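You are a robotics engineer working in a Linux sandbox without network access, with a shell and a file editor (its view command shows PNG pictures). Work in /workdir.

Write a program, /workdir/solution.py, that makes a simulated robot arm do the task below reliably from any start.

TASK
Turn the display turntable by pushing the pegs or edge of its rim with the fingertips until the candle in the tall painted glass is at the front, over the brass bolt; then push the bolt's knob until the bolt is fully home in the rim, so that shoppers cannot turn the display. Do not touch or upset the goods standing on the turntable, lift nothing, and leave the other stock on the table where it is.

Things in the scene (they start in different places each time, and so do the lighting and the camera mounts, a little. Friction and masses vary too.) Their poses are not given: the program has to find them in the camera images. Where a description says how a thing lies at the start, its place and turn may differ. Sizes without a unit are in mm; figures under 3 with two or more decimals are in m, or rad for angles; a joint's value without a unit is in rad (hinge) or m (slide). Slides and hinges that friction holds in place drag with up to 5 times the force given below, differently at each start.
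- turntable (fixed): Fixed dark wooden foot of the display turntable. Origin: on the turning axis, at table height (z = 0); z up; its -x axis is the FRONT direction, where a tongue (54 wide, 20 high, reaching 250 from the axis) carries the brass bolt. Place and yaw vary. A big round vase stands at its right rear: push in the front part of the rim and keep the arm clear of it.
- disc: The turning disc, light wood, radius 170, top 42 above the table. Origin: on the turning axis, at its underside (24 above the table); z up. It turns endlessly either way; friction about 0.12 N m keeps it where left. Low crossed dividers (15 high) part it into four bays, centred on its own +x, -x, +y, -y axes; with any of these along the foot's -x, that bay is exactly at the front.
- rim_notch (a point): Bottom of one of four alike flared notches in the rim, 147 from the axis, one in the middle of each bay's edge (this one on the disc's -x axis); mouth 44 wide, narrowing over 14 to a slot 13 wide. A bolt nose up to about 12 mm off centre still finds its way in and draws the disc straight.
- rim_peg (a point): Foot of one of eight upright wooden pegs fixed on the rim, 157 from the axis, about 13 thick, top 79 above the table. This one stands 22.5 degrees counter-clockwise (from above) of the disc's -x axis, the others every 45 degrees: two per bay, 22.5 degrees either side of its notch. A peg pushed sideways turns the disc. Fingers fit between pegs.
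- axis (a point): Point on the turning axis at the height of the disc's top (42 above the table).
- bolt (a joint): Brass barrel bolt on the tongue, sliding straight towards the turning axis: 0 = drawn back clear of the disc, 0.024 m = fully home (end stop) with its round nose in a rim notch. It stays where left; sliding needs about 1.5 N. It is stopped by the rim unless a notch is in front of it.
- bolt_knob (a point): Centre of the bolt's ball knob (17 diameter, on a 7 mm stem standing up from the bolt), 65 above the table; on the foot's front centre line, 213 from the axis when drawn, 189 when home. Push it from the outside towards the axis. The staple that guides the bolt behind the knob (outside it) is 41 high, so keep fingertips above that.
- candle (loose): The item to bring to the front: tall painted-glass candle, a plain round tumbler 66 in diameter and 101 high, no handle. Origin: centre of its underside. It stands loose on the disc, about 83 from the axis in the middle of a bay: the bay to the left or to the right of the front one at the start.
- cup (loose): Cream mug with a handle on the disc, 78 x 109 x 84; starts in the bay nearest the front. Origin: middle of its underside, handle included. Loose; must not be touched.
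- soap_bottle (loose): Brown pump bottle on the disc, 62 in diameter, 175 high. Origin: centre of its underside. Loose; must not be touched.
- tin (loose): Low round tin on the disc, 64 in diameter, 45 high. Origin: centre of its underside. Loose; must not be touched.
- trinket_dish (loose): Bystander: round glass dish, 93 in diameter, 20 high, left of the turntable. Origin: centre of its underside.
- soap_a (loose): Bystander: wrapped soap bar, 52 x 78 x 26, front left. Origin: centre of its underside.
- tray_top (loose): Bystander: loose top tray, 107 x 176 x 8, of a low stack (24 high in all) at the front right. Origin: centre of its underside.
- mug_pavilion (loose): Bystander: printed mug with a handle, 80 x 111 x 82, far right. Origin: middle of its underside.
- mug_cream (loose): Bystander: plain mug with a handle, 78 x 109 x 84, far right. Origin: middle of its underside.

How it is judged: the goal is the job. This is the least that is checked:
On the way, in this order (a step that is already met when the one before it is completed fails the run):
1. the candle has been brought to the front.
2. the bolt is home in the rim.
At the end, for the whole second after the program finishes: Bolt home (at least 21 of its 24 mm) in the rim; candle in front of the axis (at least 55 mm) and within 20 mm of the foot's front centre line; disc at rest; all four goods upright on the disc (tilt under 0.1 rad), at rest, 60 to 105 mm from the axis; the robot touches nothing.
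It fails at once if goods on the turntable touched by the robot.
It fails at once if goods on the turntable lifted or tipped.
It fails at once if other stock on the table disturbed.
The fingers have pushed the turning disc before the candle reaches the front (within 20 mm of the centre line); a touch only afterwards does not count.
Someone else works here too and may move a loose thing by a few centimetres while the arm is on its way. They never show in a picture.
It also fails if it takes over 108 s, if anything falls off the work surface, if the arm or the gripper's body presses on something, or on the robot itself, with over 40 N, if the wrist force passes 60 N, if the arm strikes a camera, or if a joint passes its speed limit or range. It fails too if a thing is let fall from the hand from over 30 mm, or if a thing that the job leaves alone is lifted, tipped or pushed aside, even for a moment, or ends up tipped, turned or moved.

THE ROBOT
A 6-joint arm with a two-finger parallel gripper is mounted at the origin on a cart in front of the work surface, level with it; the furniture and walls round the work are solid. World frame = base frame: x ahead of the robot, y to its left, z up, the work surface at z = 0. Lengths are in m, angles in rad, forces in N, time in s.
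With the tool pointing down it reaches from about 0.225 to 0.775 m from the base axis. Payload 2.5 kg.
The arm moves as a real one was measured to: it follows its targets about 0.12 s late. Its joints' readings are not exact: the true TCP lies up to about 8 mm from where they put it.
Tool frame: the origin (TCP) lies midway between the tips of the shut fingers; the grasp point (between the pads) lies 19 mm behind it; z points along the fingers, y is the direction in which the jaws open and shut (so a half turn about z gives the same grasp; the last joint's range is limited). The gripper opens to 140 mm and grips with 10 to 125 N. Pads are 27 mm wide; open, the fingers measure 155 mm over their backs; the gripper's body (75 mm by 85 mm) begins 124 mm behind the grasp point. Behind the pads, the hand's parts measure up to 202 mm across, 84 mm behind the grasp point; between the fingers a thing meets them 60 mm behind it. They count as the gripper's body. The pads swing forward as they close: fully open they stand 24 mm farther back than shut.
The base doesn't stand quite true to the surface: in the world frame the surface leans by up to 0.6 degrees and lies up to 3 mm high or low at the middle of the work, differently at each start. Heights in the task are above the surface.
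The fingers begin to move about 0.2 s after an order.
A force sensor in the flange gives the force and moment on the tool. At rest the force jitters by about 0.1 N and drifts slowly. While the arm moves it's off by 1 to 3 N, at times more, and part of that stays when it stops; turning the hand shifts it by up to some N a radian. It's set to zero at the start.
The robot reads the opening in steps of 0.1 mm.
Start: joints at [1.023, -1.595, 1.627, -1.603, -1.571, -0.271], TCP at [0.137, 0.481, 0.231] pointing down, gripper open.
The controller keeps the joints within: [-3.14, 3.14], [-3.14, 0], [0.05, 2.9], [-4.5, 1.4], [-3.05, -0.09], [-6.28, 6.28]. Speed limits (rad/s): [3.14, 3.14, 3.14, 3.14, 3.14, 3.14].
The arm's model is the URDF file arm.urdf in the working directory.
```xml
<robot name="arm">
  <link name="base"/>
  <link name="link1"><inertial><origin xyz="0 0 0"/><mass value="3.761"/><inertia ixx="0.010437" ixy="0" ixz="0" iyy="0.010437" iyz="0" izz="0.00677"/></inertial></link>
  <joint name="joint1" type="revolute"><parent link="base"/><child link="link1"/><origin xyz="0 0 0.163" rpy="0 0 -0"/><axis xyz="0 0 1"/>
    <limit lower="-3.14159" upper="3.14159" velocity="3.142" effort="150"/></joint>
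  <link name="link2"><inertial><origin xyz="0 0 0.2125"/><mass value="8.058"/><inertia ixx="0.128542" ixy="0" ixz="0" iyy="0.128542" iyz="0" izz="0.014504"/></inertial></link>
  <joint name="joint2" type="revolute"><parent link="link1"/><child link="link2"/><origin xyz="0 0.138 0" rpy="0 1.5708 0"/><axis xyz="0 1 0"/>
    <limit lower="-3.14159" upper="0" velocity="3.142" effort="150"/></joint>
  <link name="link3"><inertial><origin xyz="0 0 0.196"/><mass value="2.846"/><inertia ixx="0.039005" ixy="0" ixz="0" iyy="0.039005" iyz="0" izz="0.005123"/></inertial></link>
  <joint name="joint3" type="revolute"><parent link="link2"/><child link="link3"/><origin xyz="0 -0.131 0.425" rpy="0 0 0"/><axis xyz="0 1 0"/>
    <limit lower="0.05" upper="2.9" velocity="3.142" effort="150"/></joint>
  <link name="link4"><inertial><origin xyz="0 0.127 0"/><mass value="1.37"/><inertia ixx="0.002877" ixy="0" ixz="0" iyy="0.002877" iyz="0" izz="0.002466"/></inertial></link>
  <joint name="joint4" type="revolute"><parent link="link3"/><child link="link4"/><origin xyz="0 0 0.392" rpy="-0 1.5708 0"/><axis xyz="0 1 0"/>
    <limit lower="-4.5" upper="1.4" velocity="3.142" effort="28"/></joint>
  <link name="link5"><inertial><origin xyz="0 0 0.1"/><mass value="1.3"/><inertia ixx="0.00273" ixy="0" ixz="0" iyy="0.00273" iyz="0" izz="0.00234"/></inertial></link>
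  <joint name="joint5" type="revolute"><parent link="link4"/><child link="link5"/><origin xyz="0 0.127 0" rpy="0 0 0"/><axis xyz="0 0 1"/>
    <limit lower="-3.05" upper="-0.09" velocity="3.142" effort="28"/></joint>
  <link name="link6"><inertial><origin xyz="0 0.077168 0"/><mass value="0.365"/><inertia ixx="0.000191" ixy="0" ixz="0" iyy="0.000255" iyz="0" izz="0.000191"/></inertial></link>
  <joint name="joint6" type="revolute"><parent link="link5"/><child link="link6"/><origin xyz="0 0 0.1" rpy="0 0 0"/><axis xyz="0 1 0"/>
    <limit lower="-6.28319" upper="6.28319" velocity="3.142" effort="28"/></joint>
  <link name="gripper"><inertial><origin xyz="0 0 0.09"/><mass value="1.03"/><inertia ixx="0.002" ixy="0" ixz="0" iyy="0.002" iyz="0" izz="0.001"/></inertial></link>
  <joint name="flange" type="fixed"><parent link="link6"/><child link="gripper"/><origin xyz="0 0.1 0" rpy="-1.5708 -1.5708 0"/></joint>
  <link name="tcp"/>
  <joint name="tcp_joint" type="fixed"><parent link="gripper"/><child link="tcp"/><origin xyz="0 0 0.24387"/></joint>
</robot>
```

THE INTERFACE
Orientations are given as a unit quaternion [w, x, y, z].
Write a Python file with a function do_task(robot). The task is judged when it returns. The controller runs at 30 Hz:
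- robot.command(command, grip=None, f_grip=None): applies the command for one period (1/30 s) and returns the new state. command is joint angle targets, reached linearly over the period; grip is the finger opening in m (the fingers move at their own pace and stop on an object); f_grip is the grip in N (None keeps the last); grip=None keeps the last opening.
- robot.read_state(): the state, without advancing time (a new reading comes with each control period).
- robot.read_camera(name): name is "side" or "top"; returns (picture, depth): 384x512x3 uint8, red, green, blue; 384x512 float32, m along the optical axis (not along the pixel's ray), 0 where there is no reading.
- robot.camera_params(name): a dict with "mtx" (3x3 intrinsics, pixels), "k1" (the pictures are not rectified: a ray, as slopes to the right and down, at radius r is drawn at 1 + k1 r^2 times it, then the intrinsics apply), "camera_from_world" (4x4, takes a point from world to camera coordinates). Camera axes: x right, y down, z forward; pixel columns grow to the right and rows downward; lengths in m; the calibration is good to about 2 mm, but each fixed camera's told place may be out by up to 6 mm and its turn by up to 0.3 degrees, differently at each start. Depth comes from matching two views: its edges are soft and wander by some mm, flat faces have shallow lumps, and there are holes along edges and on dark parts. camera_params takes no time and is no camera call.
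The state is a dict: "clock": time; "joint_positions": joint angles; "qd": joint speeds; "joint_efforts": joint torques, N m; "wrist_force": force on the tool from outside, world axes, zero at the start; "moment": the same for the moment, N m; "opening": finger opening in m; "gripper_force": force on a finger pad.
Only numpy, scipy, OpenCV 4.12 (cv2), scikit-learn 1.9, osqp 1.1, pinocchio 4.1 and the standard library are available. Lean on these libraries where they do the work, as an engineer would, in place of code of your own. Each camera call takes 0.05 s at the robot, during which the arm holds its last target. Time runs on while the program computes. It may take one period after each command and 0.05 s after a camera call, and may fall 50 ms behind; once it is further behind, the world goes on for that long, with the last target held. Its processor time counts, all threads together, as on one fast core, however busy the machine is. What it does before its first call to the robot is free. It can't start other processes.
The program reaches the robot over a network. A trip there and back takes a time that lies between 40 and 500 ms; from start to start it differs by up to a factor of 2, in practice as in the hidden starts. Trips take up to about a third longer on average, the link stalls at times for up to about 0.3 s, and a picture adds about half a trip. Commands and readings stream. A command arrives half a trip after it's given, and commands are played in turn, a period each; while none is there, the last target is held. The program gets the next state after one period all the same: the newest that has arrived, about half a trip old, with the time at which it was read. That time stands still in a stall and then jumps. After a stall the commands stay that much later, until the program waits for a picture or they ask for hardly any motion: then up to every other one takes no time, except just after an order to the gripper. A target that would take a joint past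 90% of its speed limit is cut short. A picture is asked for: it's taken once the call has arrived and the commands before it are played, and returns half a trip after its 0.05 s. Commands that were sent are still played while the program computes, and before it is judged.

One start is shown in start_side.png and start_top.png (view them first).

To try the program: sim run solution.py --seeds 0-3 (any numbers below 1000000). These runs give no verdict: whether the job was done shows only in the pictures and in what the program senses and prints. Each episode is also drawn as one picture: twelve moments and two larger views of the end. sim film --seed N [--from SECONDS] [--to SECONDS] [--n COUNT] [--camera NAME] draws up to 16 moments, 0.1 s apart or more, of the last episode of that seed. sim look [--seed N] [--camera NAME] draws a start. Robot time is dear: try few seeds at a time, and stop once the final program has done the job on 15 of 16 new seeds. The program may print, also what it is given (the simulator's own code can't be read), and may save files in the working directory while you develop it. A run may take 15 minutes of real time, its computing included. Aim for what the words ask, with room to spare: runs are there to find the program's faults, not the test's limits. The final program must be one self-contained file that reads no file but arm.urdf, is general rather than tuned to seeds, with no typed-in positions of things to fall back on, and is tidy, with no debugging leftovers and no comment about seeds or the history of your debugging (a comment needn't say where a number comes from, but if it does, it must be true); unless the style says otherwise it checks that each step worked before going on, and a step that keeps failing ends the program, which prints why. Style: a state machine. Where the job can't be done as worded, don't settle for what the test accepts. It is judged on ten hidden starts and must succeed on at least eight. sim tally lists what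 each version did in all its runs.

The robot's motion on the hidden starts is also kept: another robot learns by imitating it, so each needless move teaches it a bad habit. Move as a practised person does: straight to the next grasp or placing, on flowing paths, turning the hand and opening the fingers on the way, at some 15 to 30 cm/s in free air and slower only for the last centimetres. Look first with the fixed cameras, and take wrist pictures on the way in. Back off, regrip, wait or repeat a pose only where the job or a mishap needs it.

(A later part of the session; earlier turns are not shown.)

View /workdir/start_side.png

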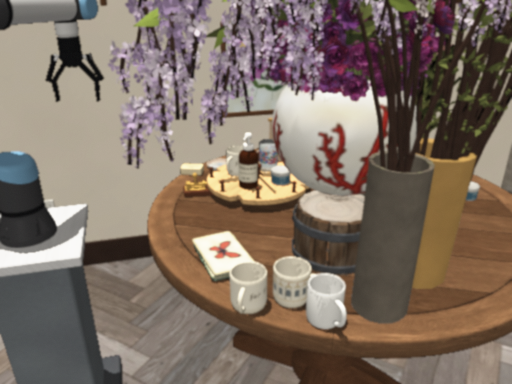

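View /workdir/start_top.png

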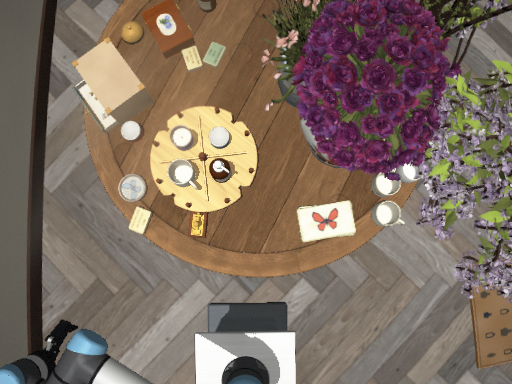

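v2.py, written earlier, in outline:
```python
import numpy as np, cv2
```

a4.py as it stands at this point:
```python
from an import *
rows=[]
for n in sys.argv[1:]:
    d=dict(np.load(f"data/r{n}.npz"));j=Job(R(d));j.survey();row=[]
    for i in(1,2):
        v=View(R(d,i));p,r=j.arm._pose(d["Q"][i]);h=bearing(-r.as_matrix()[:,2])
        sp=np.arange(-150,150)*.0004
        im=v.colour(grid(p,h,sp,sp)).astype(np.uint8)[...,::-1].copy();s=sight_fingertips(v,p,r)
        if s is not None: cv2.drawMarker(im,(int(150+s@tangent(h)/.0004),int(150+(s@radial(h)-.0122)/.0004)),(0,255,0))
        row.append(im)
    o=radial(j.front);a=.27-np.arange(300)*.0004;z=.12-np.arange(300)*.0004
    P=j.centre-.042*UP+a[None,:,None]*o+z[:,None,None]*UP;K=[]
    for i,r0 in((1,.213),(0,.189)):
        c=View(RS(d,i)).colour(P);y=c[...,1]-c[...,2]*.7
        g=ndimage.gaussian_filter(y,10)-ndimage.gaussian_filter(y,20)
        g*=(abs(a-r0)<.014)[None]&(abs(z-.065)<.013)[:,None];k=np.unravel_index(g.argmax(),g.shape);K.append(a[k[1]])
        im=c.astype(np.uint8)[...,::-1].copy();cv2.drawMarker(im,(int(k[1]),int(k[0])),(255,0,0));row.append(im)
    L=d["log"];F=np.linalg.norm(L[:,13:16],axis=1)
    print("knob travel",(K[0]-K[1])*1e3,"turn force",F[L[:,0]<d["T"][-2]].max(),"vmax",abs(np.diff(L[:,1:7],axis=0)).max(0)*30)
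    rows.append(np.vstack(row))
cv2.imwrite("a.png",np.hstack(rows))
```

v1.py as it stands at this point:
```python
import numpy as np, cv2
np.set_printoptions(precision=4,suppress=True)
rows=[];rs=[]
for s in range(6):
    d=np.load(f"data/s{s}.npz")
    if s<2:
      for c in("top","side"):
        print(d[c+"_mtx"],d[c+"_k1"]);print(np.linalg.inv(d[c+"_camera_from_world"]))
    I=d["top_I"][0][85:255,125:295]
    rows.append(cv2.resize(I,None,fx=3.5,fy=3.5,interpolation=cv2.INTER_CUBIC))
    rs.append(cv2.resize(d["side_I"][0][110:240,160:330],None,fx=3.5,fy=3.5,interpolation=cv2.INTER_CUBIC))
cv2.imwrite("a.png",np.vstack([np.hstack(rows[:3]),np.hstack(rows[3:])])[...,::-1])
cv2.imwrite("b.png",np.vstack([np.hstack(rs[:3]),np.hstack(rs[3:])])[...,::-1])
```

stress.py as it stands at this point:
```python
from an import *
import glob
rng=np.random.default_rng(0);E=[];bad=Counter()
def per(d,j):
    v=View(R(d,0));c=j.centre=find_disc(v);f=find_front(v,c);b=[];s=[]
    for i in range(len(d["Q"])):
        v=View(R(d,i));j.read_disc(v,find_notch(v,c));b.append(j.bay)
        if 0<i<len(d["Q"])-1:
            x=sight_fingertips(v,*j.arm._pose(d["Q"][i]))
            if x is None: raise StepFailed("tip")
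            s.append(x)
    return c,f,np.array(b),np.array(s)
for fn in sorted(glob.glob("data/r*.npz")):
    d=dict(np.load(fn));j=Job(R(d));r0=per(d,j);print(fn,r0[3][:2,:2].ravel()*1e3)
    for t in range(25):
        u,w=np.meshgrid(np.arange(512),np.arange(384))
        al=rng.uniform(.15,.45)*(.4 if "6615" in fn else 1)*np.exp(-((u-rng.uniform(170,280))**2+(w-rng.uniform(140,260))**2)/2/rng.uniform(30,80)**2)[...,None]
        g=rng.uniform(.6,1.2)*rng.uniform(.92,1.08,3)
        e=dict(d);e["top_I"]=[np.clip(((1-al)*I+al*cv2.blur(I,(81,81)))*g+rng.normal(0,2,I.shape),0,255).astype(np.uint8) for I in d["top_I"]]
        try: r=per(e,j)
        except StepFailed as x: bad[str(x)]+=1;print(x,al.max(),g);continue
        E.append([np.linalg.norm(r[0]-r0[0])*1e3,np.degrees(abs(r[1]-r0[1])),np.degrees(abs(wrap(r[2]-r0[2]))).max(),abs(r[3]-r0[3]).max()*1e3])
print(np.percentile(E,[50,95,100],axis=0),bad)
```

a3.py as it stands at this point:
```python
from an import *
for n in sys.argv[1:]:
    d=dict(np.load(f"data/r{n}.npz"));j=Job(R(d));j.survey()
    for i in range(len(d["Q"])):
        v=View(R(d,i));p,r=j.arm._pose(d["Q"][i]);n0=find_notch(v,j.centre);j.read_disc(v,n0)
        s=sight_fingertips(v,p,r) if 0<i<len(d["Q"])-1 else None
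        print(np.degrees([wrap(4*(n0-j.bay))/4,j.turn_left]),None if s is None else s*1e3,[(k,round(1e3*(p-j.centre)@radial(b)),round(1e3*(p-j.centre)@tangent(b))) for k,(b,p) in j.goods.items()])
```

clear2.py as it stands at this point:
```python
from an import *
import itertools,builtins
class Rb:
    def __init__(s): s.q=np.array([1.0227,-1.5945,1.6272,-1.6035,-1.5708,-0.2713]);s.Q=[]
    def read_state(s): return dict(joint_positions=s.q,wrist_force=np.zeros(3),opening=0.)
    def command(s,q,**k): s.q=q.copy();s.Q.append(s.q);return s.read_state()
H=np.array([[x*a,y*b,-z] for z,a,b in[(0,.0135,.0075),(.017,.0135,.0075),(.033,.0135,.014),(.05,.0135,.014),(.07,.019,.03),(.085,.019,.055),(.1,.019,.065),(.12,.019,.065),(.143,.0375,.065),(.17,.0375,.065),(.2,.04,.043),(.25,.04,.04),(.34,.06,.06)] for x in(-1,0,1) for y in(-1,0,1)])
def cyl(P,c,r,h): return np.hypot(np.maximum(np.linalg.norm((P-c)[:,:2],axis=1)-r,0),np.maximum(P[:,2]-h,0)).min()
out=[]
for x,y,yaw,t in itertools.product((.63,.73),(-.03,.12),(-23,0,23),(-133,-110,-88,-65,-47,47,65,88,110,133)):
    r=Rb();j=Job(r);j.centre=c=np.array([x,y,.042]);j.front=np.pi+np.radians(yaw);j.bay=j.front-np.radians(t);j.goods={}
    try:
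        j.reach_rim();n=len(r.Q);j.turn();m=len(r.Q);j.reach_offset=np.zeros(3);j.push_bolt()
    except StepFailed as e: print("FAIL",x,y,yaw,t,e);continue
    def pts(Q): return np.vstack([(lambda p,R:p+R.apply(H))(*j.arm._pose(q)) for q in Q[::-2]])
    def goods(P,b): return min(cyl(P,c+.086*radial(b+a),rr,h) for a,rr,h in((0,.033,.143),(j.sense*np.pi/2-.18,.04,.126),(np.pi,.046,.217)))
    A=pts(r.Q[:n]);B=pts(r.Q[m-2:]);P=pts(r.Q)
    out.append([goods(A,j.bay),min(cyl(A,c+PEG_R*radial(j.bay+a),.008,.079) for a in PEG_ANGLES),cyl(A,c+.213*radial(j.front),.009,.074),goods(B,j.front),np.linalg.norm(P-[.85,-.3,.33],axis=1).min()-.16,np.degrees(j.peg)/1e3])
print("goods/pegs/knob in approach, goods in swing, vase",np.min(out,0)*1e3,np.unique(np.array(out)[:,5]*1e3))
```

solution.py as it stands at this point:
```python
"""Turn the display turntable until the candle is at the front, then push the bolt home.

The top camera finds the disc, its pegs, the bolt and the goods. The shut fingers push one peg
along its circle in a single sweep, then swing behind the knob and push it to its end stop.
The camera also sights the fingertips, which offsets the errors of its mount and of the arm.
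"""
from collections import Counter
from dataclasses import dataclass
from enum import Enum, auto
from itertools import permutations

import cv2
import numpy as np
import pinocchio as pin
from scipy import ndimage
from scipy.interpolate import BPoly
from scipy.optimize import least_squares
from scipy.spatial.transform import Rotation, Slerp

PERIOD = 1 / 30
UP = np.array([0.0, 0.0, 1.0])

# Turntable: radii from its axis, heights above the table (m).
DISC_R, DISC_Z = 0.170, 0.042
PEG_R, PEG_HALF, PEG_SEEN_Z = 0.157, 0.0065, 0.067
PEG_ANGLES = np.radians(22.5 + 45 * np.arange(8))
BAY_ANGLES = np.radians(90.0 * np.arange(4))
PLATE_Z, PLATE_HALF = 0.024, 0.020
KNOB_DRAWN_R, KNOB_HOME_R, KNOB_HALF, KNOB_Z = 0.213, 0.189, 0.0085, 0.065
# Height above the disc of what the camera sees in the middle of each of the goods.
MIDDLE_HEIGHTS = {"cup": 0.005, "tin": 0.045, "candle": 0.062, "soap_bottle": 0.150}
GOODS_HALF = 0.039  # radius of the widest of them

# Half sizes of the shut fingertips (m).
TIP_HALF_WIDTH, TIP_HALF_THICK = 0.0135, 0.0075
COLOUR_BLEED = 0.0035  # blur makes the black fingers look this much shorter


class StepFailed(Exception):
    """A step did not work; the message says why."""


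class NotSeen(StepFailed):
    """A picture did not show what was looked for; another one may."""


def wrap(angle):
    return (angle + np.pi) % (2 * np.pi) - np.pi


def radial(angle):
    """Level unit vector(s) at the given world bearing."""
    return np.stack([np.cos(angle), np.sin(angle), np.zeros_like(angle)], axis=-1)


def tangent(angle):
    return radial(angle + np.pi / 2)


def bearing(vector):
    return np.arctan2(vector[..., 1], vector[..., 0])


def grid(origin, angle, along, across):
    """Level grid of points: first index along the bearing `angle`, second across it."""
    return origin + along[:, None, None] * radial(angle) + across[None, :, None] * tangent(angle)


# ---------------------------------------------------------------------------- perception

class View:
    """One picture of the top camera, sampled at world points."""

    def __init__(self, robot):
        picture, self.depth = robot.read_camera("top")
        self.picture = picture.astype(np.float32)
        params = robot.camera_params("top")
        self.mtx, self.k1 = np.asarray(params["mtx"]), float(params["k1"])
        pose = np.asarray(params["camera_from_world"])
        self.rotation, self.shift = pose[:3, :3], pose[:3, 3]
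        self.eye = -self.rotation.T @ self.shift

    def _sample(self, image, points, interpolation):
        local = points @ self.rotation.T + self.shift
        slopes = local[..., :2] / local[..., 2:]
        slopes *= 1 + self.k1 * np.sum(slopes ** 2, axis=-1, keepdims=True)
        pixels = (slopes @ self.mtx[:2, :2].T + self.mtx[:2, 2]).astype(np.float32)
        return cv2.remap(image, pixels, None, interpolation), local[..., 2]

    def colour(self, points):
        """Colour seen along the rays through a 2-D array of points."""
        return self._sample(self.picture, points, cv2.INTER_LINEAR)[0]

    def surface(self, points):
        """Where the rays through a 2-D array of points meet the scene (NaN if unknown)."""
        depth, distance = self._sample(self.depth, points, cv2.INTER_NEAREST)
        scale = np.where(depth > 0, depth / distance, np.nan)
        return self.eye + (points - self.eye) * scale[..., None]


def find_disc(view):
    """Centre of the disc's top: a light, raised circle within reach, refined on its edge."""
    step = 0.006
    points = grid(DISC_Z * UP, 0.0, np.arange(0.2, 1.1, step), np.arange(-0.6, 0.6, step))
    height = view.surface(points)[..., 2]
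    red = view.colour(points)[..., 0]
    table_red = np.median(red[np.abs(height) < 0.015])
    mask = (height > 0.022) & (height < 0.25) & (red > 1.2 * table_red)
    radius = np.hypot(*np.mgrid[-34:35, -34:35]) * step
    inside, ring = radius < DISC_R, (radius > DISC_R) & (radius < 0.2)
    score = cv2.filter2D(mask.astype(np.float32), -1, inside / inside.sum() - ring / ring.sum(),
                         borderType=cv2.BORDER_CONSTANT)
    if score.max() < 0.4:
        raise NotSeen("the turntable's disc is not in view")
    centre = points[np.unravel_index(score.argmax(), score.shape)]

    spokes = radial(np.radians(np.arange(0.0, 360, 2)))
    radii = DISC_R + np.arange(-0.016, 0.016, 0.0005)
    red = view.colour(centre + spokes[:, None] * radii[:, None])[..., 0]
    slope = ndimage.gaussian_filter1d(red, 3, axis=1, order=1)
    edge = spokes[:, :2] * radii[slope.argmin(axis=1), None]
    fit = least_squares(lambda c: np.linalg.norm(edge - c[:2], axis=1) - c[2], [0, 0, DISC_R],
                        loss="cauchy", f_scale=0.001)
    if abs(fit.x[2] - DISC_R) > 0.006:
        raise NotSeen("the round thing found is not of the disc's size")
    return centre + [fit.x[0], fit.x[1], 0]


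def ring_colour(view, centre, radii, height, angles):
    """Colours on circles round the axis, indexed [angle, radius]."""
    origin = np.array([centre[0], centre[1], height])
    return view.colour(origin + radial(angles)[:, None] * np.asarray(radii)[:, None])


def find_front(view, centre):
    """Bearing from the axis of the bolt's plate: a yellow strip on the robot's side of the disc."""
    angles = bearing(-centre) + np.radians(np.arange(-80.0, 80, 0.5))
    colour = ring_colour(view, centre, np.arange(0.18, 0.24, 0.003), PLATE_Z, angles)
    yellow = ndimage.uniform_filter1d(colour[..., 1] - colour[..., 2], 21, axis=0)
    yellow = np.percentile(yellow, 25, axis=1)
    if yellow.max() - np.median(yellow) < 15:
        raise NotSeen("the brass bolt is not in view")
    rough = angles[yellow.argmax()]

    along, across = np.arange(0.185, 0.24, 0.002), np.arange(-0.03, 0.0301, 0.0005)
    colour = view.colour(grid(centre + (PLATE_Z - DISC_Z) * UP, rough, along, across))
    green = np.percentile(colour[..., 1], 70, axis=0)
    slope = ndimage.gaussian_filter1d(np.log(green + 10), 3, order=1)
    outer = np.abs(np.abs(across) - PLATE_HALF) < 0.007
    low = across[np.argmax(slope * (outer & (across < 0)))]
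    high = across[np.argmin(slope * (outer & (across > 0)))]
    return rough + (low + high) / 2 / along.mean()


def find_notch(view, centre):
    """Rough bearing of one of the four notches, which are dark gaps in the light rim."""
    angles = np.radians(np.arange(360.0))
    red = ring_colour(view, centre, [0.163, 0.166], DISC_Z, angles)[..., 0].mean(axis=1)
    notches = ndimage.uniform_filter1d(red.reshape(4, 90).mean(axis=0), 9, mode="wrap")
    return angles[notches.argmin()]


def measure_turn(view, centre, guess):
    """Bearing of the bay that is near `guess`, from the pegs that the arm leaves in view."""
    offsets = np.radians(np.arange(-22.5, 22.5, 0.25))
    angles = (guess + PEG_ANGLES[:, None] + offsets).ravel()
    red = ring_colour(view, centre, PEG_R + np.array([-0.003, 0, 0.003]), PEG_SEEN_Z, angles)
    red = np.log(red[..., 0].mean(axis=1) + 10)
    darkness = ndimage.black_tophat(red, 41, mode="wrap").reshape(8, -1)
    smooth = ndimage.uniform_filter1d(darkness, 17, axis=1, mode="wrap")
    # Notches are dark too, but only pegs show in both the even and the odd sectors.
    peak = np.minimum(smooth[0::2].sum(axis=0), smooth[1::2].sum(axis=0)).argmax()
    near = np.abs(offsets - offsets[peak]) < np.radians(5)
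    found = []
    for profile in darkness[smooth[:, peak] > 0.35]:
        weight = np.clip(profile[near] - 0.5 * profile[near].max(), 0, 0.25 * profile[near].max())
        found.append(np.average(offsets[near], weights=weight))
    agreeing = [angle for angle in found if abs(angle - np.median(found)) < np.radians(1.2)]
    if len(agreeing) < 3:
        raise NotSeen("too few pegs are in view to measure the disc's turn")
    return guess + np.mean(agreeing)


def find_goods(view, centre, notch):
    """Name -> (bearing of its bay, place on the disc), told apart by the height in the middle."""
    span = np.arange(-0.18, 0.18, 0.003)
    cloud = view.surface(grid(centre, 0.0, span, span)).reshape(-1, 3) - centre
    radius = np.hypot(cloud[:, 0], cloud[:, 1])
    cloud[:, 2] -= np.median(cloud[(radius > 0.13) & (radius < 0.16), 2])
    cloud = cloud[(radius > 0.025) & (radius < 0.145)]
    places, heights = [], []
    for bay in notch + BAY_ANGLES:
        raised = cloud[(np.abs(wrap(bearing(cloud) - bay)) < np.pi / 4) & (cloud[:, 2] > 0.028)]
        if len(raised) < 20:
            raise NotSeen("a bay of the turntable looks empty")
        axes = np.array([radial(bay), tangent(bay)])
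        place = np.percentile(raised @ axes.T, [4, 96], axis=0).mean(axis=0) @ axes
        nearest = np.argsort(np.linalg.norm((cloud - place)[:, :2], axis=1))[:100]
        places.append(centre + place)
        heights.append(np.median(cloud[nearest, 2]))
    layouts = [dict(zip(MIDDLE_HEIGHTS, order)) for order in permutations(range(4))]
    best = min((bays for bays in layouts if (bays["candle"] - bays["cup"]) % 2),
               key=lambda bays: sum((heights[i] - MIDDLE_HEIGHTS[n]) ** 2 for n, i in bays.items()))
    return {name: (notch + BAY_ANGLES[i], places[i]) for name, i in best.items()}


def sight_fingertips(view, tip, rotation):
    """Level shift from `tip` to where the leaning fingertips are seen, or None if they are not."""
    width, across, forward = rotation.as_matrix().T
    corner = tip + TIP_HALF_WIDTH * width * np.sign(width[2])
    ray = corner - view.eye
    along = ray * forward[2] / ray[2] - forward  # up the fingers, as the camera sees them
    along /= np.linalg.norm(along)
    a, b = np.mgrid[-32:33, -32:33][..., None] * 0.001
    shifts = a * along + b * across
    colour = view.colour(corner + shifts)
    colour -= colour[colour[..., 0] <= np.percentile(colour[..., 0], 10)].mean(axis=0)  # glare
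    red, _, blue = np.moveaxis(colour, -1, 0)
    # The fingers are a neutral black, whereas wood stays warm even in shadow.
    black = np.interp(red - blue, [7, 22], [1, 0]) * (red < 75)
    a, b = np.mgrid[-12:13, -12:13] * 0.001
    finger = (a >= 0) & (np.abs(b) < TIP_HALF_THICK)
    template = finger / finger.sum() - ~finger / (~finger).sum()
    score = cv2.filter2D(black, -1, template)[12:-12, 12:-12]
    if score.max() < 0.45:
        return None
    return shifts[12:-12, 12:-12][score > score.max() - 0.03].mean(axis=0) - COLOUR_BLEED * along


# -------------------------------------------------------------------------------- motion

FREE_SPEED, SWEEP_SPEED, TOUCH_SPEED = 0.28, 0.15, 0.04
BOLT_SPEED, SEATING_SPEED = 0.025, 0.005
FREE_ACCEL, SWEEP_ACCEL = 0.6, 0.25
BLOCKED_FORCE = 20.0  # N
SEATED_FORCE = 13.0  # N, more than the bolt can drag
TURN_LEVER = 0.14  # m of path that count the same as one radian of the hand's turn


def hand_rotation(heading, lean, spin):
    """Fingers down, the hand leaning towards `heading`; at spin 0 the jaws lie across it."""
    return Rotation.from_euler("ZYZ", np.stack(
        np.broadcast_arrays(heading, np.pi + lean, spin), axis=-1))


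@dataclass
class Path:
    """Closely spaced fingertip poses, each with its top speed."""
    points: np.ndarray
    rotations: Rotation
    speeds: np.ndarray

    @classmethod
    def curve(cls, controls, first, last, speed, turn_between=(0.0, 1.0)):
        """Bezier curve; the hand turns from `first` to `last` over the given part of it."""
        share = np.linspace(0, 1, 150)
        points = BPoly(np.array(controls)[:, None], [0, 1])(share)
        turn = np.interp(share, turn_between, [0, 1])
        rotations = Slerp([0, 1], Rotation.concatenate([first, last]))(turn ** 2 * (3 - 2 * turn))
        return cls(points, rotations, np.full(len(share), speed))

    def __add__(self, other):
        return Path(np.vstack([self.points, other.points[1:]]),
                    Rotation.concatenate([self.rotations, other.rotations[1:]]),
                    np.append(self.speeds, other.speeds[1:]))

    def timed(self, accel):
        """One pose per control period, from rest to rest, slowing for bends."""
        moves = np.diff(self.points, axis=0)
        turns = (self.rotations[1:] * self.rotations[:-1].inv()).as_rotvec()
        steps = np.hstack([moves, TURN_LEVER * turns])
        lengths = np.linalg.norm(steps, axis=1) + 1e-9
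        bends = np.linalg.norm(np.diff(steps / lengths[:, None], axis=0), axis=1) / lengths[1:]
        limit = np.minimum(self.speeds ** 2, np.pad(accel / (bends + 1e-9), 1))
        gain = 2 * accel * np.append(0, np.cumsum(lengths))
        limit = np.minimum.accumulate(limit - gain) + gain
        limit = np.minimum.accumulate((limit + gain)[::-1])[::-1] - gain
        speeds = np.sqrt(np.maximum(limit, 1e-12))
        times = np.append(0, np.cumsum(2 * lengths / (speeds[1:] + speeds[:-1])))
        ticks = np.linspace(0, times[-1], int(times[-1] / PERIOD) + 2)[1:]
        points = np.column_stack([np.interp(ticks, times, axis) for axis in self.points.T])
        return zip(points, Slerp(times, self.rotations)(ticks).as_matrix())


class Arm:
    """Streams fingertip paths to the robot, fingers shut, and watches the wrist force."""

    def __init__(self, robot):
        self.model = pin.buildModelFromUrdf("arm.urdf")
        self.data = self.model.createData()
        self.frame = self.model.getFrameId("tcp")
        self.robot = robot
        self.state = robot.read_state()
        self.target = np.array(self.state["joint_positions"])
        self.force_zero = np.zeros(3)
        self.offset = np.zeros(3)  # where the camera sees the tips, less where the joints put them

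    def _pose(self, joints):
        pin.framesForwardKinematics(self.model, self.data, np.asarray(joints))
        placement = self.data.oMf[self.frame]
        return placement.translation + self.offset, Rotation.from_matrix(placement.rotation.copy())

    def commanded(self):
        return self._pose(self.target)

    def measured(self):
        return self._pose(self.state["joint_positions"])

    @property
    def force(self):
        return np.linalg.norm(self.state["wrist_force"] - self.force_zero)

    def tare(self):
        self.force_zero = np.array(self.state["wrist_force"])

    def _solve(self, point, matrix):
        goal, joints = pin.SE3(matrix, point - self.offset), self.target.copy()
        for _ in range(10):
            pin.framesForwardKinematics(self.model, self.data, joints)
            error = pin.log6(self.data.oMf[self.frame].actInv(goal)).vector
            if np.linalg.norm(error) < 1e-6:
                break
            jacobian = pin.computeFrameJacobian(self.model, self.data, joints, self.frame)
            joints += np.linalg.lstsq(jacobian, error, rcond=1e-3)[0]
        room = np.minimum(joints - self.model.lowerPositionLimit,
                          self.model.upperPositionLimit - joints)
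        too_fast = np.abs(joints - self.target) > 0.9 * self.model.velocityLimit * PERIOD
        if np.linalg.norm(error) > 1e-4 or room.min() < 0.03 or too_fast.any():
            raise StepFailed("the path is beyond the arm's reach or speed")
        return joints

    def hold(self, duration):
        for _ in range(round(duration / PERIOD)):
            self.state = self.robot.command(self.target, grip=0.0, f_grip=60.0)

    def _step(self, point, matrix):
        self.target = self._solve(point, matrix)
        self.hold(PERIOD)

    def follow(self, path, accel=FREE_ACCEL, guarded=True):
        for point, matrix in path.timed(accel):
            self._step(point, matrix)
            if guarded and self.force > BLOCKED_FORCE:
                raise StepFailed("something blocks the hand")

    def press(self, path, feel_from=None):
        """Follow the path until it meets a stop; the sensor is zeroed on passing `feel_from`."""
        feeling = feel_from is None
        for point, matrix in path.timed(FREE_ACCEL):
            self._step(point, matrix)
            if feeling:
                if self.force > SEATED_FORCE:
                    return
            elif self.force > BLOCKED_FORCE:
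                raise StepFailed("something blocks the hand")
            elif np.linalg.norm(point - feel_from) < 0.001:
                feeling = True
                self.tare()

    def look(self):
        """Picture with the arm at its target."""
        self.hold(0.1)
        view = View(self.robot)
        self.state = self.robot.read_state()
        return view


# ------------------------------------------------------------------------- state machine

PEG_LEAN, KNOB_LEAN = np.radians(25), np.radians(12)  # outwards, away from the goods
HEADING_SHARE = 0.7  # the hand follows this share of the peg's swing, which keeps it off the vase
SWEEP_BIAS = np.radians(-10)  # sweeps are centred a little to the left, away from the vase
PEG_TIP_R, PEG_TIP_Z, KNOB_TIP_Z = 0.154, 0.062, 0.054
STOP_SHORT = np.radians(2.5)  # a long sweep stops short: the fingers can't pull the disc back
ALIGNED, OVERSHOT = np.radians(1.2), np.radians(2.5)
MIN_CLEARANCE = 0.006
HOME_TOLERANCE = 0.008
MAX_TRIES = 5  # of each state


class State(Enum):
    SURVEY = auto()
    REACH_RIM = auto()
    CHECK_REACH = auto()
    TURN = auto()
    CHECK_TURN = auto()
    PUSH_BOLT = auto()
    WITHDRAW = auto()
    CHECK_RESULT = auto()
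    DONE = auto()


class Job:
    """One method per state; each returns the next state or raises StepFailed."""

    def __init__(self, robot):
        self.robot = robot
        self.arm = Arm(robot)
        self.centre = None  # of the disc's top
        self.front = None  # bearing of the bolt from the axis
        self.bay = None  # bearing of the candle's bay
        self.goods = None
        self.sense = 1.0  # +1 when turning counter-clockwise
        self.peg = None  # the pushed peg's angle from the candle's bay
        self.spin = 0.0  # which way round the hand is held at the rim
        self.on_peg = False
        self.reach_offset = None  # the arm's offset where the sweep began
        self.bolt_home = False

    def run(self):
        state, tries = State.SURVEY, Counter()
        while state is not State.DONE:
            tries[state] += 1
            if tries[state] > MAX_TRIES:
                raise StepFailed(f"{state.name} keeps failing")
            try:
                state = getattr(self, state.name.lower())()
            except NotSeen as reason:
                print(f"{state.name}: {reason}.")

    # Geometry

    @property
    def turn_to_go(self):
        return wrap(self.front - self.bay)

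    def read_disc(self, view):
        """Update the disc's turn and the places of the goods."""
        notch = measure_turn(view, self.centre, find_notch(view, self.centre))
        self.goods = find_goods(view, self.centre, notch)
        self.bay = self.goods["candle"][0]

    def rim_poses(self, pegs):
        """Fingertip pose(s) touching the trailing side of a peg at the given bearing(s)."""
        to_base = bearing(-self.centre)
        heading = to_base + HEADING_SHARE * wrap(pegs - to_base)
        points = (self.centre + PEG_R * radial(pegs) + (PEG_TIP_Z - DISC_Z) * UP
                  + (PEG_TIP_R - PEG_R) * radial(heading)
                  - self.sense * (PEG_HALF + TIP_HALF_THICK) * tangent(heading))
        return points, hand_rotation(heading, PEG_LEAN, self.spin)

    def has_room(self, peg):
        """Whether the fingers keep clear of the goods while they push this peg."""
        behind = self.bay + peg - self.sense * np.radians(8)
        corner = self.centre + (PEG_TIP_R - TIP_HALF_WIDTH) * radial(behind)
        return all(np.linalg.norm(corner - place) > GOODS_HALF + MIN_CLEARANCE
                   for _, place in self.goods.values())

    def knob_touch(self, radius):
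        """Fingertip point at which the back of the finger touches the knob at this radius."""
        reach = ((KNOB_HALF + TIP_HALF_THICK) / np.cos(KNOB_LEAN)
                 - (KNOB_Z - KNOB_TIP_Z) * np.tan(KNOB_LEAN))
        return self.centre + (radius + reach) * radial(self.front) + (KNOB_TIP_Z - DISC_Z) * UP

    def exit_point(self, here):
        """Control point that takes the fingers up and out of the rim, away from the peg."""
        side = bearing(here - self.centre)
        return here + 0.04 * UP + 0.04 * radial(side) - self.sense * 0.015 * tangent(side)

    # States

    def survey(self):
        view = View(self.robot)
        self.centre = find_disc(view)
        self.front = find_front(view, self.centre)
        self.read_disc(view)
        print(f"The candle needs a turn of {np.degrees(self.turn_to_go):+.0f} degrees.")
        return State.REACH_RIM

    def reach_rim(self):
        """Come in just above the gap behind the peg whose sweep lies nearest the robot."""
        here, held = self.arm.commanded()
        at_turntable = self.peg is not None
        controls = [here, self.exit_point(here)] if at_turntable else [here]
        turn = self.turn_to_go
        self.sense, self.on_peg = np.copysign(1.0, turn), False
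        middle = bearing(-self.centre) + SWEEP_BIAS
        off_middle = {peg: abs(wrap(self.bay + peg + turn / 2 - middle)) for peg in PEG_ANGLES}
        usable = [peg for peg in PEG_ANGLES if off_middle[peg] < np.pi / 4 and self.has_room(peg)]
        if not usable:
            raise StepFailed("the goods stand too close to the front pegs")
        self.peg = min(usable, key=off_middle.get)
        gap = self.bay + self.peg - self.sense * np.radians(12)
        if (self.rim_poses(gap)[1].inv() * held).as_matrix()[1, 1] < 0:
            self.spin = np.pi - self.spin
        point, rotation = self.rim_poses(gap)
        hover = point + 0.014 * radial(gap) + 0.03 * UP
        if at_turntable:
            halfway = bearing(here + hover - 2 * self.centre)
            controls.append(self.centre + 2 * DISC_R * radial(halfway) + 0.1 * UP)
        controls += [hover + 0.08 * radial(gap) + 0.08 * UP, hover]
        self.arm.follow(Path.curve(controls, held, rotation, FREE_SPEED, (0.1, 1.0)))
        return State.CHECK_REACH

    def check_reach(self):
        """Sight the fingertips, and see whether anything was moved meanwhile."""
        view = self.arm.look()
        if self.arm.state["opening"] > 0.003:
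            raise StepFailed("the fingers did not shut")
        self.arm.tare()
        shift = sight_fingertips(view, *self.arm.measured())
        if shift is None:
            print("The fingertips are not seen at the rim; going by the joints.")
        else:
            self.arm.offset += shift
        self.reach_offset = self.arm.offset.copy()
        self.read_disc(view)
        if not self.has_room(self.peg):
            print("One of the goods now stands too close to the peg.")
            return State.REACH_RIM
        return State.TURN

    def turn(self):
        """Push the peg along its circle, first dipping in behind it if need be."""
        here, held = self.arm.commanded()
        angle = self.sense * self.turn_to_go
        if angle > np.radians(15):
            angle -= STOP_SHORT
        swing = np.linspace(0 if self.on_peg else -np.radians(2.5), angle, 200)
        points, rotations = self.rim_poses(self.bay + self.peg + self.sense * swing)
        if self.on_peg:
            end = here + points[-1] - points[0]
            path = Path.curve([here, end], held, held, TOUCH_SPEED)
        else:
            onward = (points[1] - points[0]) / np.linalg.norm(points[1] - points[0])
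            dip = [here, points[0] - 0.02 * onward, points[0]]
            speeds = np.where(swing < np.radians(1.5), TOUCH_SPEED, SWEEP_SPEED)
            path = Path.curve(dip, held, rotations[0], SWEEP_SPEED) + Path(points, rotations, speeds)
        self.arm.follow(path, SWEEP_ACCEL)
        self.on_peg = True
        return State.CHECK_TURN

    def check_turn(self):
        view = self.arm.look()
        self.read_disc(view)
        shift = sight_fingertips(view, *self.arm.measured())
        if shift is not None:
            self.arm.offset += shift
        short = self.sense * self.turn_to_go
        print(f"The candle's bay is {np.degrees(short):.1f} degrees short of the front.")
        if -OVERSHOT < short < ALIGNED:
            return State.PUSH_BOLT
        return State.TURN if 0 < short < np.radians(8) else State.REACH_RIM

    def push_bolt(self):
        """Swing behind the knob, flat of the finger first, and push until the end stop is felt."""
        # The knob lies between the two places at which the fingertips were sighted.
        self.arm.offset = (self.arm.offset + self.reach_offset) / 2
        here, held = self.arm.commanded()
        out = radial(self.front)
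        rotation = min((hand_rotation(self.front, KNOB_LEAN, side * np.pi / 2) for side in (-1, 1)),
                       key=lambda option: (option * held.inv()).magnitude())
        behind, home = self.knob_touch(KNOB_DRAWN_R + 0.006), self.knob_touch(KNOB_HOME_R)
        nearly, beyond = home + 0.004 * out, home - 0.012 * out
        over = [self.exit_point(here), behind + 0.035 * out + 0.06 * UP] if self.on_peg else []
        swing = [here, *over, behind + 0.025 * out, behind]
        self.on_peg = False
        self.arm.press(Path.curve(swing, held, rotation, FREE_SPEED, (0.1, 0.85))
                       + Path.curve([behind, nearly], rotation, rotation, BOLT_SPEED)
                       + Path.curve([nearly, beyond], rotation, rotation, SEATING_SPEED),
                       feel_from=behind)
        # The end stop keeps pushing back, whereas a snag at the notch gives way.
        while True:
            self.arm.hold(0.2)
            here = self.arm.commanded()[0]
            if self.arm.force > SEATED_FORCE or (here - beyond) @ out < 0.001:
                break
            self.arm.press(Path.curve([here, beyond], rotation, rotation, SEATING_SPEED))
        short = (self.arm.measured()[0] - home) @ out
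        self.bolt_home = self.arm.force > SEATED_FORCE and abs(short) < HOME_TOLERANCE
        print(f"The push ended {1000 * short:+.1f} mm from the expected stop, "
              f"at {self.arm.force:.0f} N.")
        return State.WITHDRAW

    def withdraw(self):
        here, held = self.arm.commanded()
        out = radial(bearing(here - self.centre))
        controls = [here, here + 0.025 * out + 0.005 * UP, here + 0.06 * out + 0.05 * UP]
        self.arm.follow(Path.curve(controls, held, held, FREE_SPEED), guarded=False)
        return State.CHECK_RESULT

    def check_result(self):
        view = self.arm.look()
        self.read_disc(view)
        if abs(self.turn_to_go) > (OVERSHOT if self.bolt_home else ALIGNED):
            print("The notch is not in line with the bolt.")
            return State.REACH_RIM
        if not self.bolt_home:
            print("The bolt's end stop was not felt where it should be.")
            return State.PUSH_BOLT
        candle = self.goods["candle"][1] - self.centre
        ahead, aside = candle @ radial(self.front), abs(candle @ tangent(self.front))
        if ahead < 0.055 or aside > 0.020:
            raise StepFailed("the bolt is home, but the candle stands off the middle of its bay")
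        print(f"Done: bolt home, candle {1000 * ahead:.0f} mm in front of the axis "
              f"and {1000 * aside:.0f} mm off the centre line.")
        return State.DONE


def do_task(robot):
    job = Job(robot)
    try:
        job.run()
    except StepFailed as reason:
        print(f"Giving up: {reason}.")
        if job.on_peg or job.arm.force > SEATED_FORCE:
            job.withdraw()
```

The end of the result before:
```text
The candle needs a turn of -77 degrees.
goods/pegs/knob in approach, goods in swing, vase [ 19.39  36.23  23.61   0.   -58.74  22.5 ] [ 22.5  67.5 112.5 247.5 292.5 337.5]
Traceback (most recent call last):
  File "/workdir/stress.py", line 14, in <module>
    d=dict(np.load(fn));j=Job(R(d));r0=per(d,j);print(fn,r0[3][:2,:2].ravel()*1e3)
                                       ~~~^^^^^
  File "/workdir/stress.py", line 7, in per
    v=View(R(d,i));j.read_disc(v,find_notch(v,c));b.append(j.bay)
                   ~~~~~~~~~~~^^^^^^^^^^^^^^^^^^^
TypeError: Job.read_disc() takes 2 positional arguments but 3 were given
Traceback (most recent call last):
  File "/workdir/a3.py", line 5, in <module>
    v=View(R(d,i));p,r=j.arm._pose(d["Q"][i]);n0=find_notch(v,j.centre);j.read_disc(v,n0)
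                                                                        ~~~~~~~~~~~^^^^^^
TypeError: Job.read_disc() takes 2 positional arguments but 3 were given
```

```bash
cd /workdir; sed -i 's/read_disc(v,find_notch(v,c))/read_disc(v)/' stress.py; sed -i 's/read_disc(v,n0)/read_disc(v)/' a3.py
python3 stress.py | tail -3; python3 a3.py 661511 325372 350227 435795| cut -c 1-200
cat > vase.py <<'E'
from v2 import *
from scipy.optimize import least_squares
for s in range(6):
    d=np.load(f"data/s{s}.npz");P=cloud(d,"side")[100:190,275:365].reshape(-1,3);C=d["side_I"][0][100:190,275:365].reshape(-1,3)
    P=P[(C.min(1)>110)&(P[:,1]<-.2)&(P[:,1]>-.55)&(P[:,2]>.15)]
    print(least_squares(lambda c:np.linalg.norm(P-c[:3],axis=1)-c[3],[.85,-.3,.33,.15],loss="cauchy",f_scale=.004).x)
E
python3 vase.py
sed -i 's/^print("goods/for k,o in zip(itertools.product((.63,.73),(-.03,.12),(-23,0,23),(-133,-110,-88,-65,-47,47,65,88,110,133)),out):\n    if min(o[:5])<.015: print(k,np.array(o)*1e3)\nprint("goods/' clear2.py; python3 clear2.py | grep -v "push ended"
```

```text
[[ 0.04  0.01  0.18  0.74]
 [ 0.18  0.08  0.37  2.05]
 [ 0.37  0.1   1.34 12.96]] Counter({'tip': 1})
The candle needs a turn of -77 degrees.
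[ 0.7634 -0.3262  0.3364  0.1477]
[ 0.7753 -0.3227  0.3343  0.1518]
[ 0.7701 -0.3219  0.34    0.1544]
[ 0.7703 -0.3204  0.3321  0.1553]
[ 0.7757 -0.3178  0.3381  0.1588]
[ 0.7723 -0.3181  0.3379  0.1599]
(0.63, -0.03, 23, -133) [ 33.17  37.37  71.96   4.73 145.8  247.5 ]
(0.63, -0.03, 23, -110) [ 31.77  36.93  39.18   4.73 220.61 247.5 ]
(0.63, 0.12, -23, 133) [ 40.83  37.51 102.8    0.   117.13 112.5 ]
(0.73, -0.03, -23, -110) [ 42.18  37.7  115.17  24.82 -23.36 337.5 ]
(0.73, -0.03, 0, -133) [ 36.13  37.72  96.97  36.32 -26.88 292.5 ]
(0.73, -0.03, 23, -133) [ 33.15  37.37  69.57   4.72  51.94 247.5 ]
(0.73, -0.03, 23, -110) [ 31.75  36.93  38.59   4.72 128.95 247.5 ]
(0.73, 0.12, -23, -133) [ 35.86  37.33 123.18  24.16 -58.74 337.5 ]
(0.73, 0.12, 23, -133) [ 32.41  37.15  74.93   4.24 120.71 247.5 ]
goods/pegs/knob in approach, goods in swing, vase [ 19.39  36.23  23.61   0.   -58.74  22.5 ] [ 22.5  67.5 112.5 247.5 292.5 337.5]
Traceback (most recent call last):
  File "/workdir/a3.py", line 7, in <module>
    print(np.degrees([wrap(4*(n0-j.bay))/4,j.turn_left]),None if s is None else s*1e3,[(k,round(1e3*(p-j.centre)@radial(b)),round(1e3*(p-j.centre)@tangent(b))) for k,(b,p) in j.goods.items()])
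                                           ^^^^^^^^^^^
AttributeError: 'Job' object has no attribute 'turn_left'
```

```bash
cd /workdir; python3 - <<'E'
s=open("solution.py").read()
def rep(a,b):
    global s
    assert a in s,a
    s=s.replace(a,b)
rep('''        over = [self.exit_point(here), behind + 0.035 * out + 0.06 * UP] if self.on_peg else []
        swing = [here, *over, behind + 0.025 * out, behind]
''','''        round_rim = self.way_round(here, self.front) if self.on_peg else []
        swing = [here, *round_rim, behind + 0.03 * out, behind]
''')
i=s.index("    def exit_point");k=s.index("    # States")
s=s[:i]+'''    def way_round(self, here, goal):
        """Control points that lead off the peg and round the rim towards the bearing `goal`."""
        side = bearing(here - self.centre)
        span = wrap(goal - side)
        return [here + 0.04 * UP + 0.05 * radial(side) - self.sense * 0.015 * tangent(side),
                self.centre + (0.25 + 0.06 * abs(span)) * radial(side + 0.6 * span) + 0.07 * UP]

'''+s[k:]
rep('''        at_turntable = self.peg is not None
        controls = [here, self.exit_point(here)] if at_turntable else [here]
        turn = self.turn_to_go
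        self.sense, self.on_peg = np.copysign(1.0, turn), False
        middle = bearing(-self.centre) + SWEEP_BIAS
        off_middle = {peg: abs(wrap(self.bay + peg + turn / 2 - middle)) for peg in PEG_ANGLES}
''','''        turn = self.turn_to_go
        middle = bearing(-self.centre) + SWEEP_BIAS
        round_rim = [] if self.peg is None else self.way_round(here, middle - turn / 2)
        self.sense, self.on_peg = np.copysign(1.0, turn), False
        halfway = self.bay + turn / 2 - self.sense * TRAIL
        off_middle = {peg: abs(wrap(halfway + peg - middle)) for peg in PEG_ANGLES}
''')
i=s.index("        if at_turntable:");k=s.index("        self.arm.follow(Path.curve(controls, held, rotation")
s=s[:i]+"        controls = [here, *round_rim, hover + 0.08 * radial(gap) + 0.08 * UP, hover]\n"+s[k:]
rep("self.sense * np.radians(8)\n","self.sense * TRAIL\n")
rep("STOP_SHORT = ","TRAIL = np.radians(8)  # about how far round the rim the fingers are behind their peg\nSTOP_SHORT = ")
open("solution.py","w").write(s)
E
sed -i 's/\[.85,-.3,.33\]/[.771,-.321,.336]/' clear2.py; python3 clear2.py | grep -v "push ended"
sed -i 's/turn_left/turn_to_go/' a3.py; python3 a3.py 661511 325372 435795 456900| cut -c 1-200
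sed -i 's/^print(np.perc/        if E[-1][3]>3.5: print(E[-1],al.max(),g)\nprint(np.perc/' stress.py; python3 stress.py; python3 a4.py 435795 456900 661511 >/dev/null
```

View /workdir/a.png

```text
(0.63, -0.03, 0, -133) [ 32.14  37.71  99.83  36.32  -1.56 292.5 ]
(0.63, -0.03, 23, -133) [ 33.17  37.37  71.96   9.29  78.38 247.5 ]
(0.63, -0.03, 23, -110) [ 31.77  36.93  39.18   9.29 156.87 247.5 ]
(0.63, 0.12, 23, -133) [ 32.33  37.12  76.54   8.46 150.54 247.5 ]
(0.73, -0.03, -23, -133) [ 70.6   37.35 123.55  36.32  -4.95 292.5 ]
(0.73, -0.03, -23, -88) [ 40.95  37.35 123.55  24.93  -4.95 337.5 ]
(0.73, -0.03, 0, -133) [ 36.13  37.72  96.97  36.32 -76.91 292.5 ]
(0.73, -0.03, 0, -110) [ 70.6   37.35  91.67  36.32  -4.95 292.5 ]
(0.73, -0.03, 0, 110) [ 51.76  37.26 163.24  21.72  -1.02  67.5 ]
(0.73, -0.03, 0, 133) [ 53.66  37.65 221.72  21.74  -1.02  67.5 ]
(0.73, -0.03, 23, -133) [ 33.15  37.37  69.57   9.27  -8.38 247.5 ]
(0.73, -0.03, 23, -110) [ 31.75  36.93  38.59   9.27  71.33 247.5 ]
(0.73, -0.03, 23, -88) [ 69.    37.37  69.57  36.32  -8.38 292.5 ]
(0.73, 0.12, -23, -110) [ 41.5   37.52 136.51  24.04  -8.9  337.5 ]
(0.73, 0.12, -23, 133) [ 40.76  37.49 103.01  27.18 -30.36 112.5 ]
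(0.73, 0.12, 0, -133) [ 49.42  37.54 104.72  36.32 -14.03 292.5 ]
(0.73, 0.12, 23, -133) [ 32.41  37.15  74.93   8.54  91.05 247.5 ]
(0.73, 0.12, 23, -110) [ 49.42  37.54  88.83  36.32 -14.03 292.5 ]
(0.73, 0.12, 23, 133) [ 52.72  37.47 223.25  21.21 -35.1   67.5 ]
goods/pegs/knob in approach, goods in swing, vase [ 31.75  36.2   23.61   8.46 -76.91  22.5 ] [ 22.5  67.5 112.5 247.5 292.5 337.5]
The candle needs a turn of -77 degrees.
[ -0.2  -77.33] None [('cup', 73, -11), ('tin', 81, -3), ('candle', 82, -3), ('soap_bottle', 90, -8)]
[ -0.2  -77.33] [ 3.17 -5.13 -0.  ] [('cup', 76, -13), ('tin', 83, -3), ('candle', 80, -3), ('soap_bottle', 89, -6)]
[ 0.41 -3.72] [ 4.86 -5.87  0.  ] [('cup', 89, -3), ('tin', 84, -6), ('candle', 77, -8), ('soap_bottle', 86, -3)]
[0.23 0.1 ] [ 5.21 -5.19  0.  ] [('cup', 89, -6), ('tin', 83, -7), ('candle', 79, -7), ('soap_bottle', 85, -5)]
[ 0.07 -0.06] None [('cup', 85, -4), ('tin', 85, -6), ('candle', 74, -6), ('soap_bottle', 89, -2)]
The candle needs a turn of -56 degrees.
[ -0.68 -56.34] None [('cup', 74, -9), ('tin', 83, 2), ('candle', 77, 2), ('soap_bottle', 84, -6)]
[ -0.68 -56.34] [ 0.09 -2.91 -0.  ] [('cup', 78, -14), ('tin', 83, 3), ('candle', 79, 1), ('soap_bottle', 89, -7)]
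[ 0.33 -2.33] [ 2.79 -2.77  0.  ] [('cup', 84, -13), ('tin', 80, -2), ('candle', 79, 0), ('soap_bottle', 89, -7)]
[-0.45 -0.11] [ 2.77 -2.8   0.  ] [('cup', 81, -11), ('tin', 81, -1), ('candle', 77, 1), ('soap_bottle', 93, -2)]
[-0.42 -0.08] None [('cup', 88, -16), ('tin', 80, 1), ('candle', 78, 0), ('soap_bottle', 90, -9)]
The candle needs a turn of -116 degrees.
[  -0.3  -115.61] None [('cup', 77, -5), ('tin', 87, -5), ('candle', 86, 6), ('soap_bottle', 79, 1)]
[  -0.3  -115.61] [ 1.81  0.02 -0.  ] [('cup', 76, -11), ('tin', 87, -4), ('candle', 88, 4), ('soap_bottle', 78, 1)]
[0.05 7.74] [ 2.32  3.94 -0.  ] [('cup', 81, -8), ('tin', 85, 2), ('candle', 97, -4), ('soap_bottle', 81, -6)]
[0.12 7.81] [4.88 1.54 0.  ] [('cup', 81, -8), ('tin', 87, 1), ('candle', 84, 2), ('soap_bottle', 88, -3)]
[-0.36  0.33] [4.7  0.57 0.  ] [('cup', 83, -13), ('tin', 88, 2), ('candle', 84, 2), ('soap_bottle', 81, -4)]
[0.5  0.19] [25.34 -9.26  4.09] [('cup', 82, -8), ('tin', 92, 2), ('candle', 84, 1), ('soap_bottle', 77, 0)]
[0.5  0.19] None [('cup', 82, -13), ('tin', 89, 1), ('candle', 83, -3), ('soap_bottle', 81, -4)]
The candle needs a turn of -62 degrees.
[ -0.18 -62.26] None [('cup', 84, -18), ('tin', 83, 4), ('candle', 82, 5), ('soap_bottle', 82, 15)]
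[ -0.17 -62.25] [-4.63 -4.07 -0.  ] [('cup', 79, -12), ('tin', 83, 3), ('candle', 79, 3), ('soap_bottle', 81, 5)]
[0.49 7.41] [-5.6  -3.16  0.  ] [('cup', 83, -7), ('tin', 85, 0), ('candle', 81, 1), ('soap_bottle', 83, 6)]
[0.75 7.67] [-5.15 -2.49  0.  ] [('cup', 84, -14), ('tin', 84, 0), ('candle', 79, -2), ('soap_bottle', 85, 5)]
[0.29 0.21] [-3.82 -4.44 -0.  ] [('cup', 84, -6), ('tin', 85, 0), ('candle', 80, 0), ('soap_bottle', 83, 6)]
[-0.   -0.08] [ 17.38 -13.74   0.97] [('cup', 82, -7), ('tin', 86, 3), ('candle', 78, -5), ('soap_bottle', 88, 2)]
[-0.   -0.08] None [('cup', 85, -17), ('tin', 82, 0), ('candle', 81, -3), ('soap_bottle', 83, 8)]
data/r226372.npz [ 7.18 -1.87  6.4   0.47]
data/r305963.npz [-3.85  1.8  -4.65 -1.44]
data/r315900.npz [10.43  2.08 10.32 -0.86]
data/r325372.npz [ 0.09 -2.91  2.79 -2.77]
data/r347784.npz [-0.58 -6.35  2.4  -3.81]
data/r350227.npz [ 1.52 -5.14  1.8  -8.43]
data/r435795.npz [1.81 0.02 2.32 3.94]
[np.float64(0.1134407403790664), np.float64(0.06834293383088383), np.float64(0.02988351584313986), np.float64(11.063601341471184)] 0.33510715219031584 [1.12 1.13 1.14]
[np.float64(0.21524948843346114), np.float64(0.07889658321819097), np.float64(0.043730486914412135), np.float64(10.442383911507868)] 0.1980090138520546 [1.22 1.12 1.19]
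[np.float64(0.06235676128359139), np.float64(0.0036240680288118386), np.float64(0.011072492737855766), np.float64(6.489128908136004)] 0.16464406505500664 [0.98 1.06 0.98]
[np.float64(0.05306761724648717), np.float64(0.06671143736274907), np.float64(0.006306444501954681), np.float64(5.3796613911708295)] 0.2241398335507498 [0.89 0.91 0.9 ]
[np.float64(0.01782074448476714), np.float64(0.001272420199940124), np.float64(0.005762776226618981), np.float64(5.003531733949431)] 0.29432159193132373 [0.92 0.9  0.91]
[np.float64(0.2674901447148401), np.float64(0.07288905179835509), np.float64(0.04964825321004394), np.float64(11.807843530312168)] 0.3967819182120938 [1.2  1.09 1.21]
[np.float64(0.28413898320883946), np.float64(0.07798952154212274), np.float64(0.061796500516484554), np.float64(12.961864315278945)] 0.4392888293332879 [1.2  1.05 1.12]
tip 0.3842342004709995 [1.22 1.09 1.18]
data/r456900.npz [-4.63 -4.07 -5.6  -3.16]
data/r557812.npz [ 3.53  0.38  5.29 -1.99]
data/r661511.npz [ 3.17 -5.13  4.86 -5.87]
[[ 0.04  0.01  0.18  0.74]
 [ 0.18  0.08  0.37  2.05]
 [ 0.37  0.1   1.34 12.96]] Counter({'tip': 1})
```

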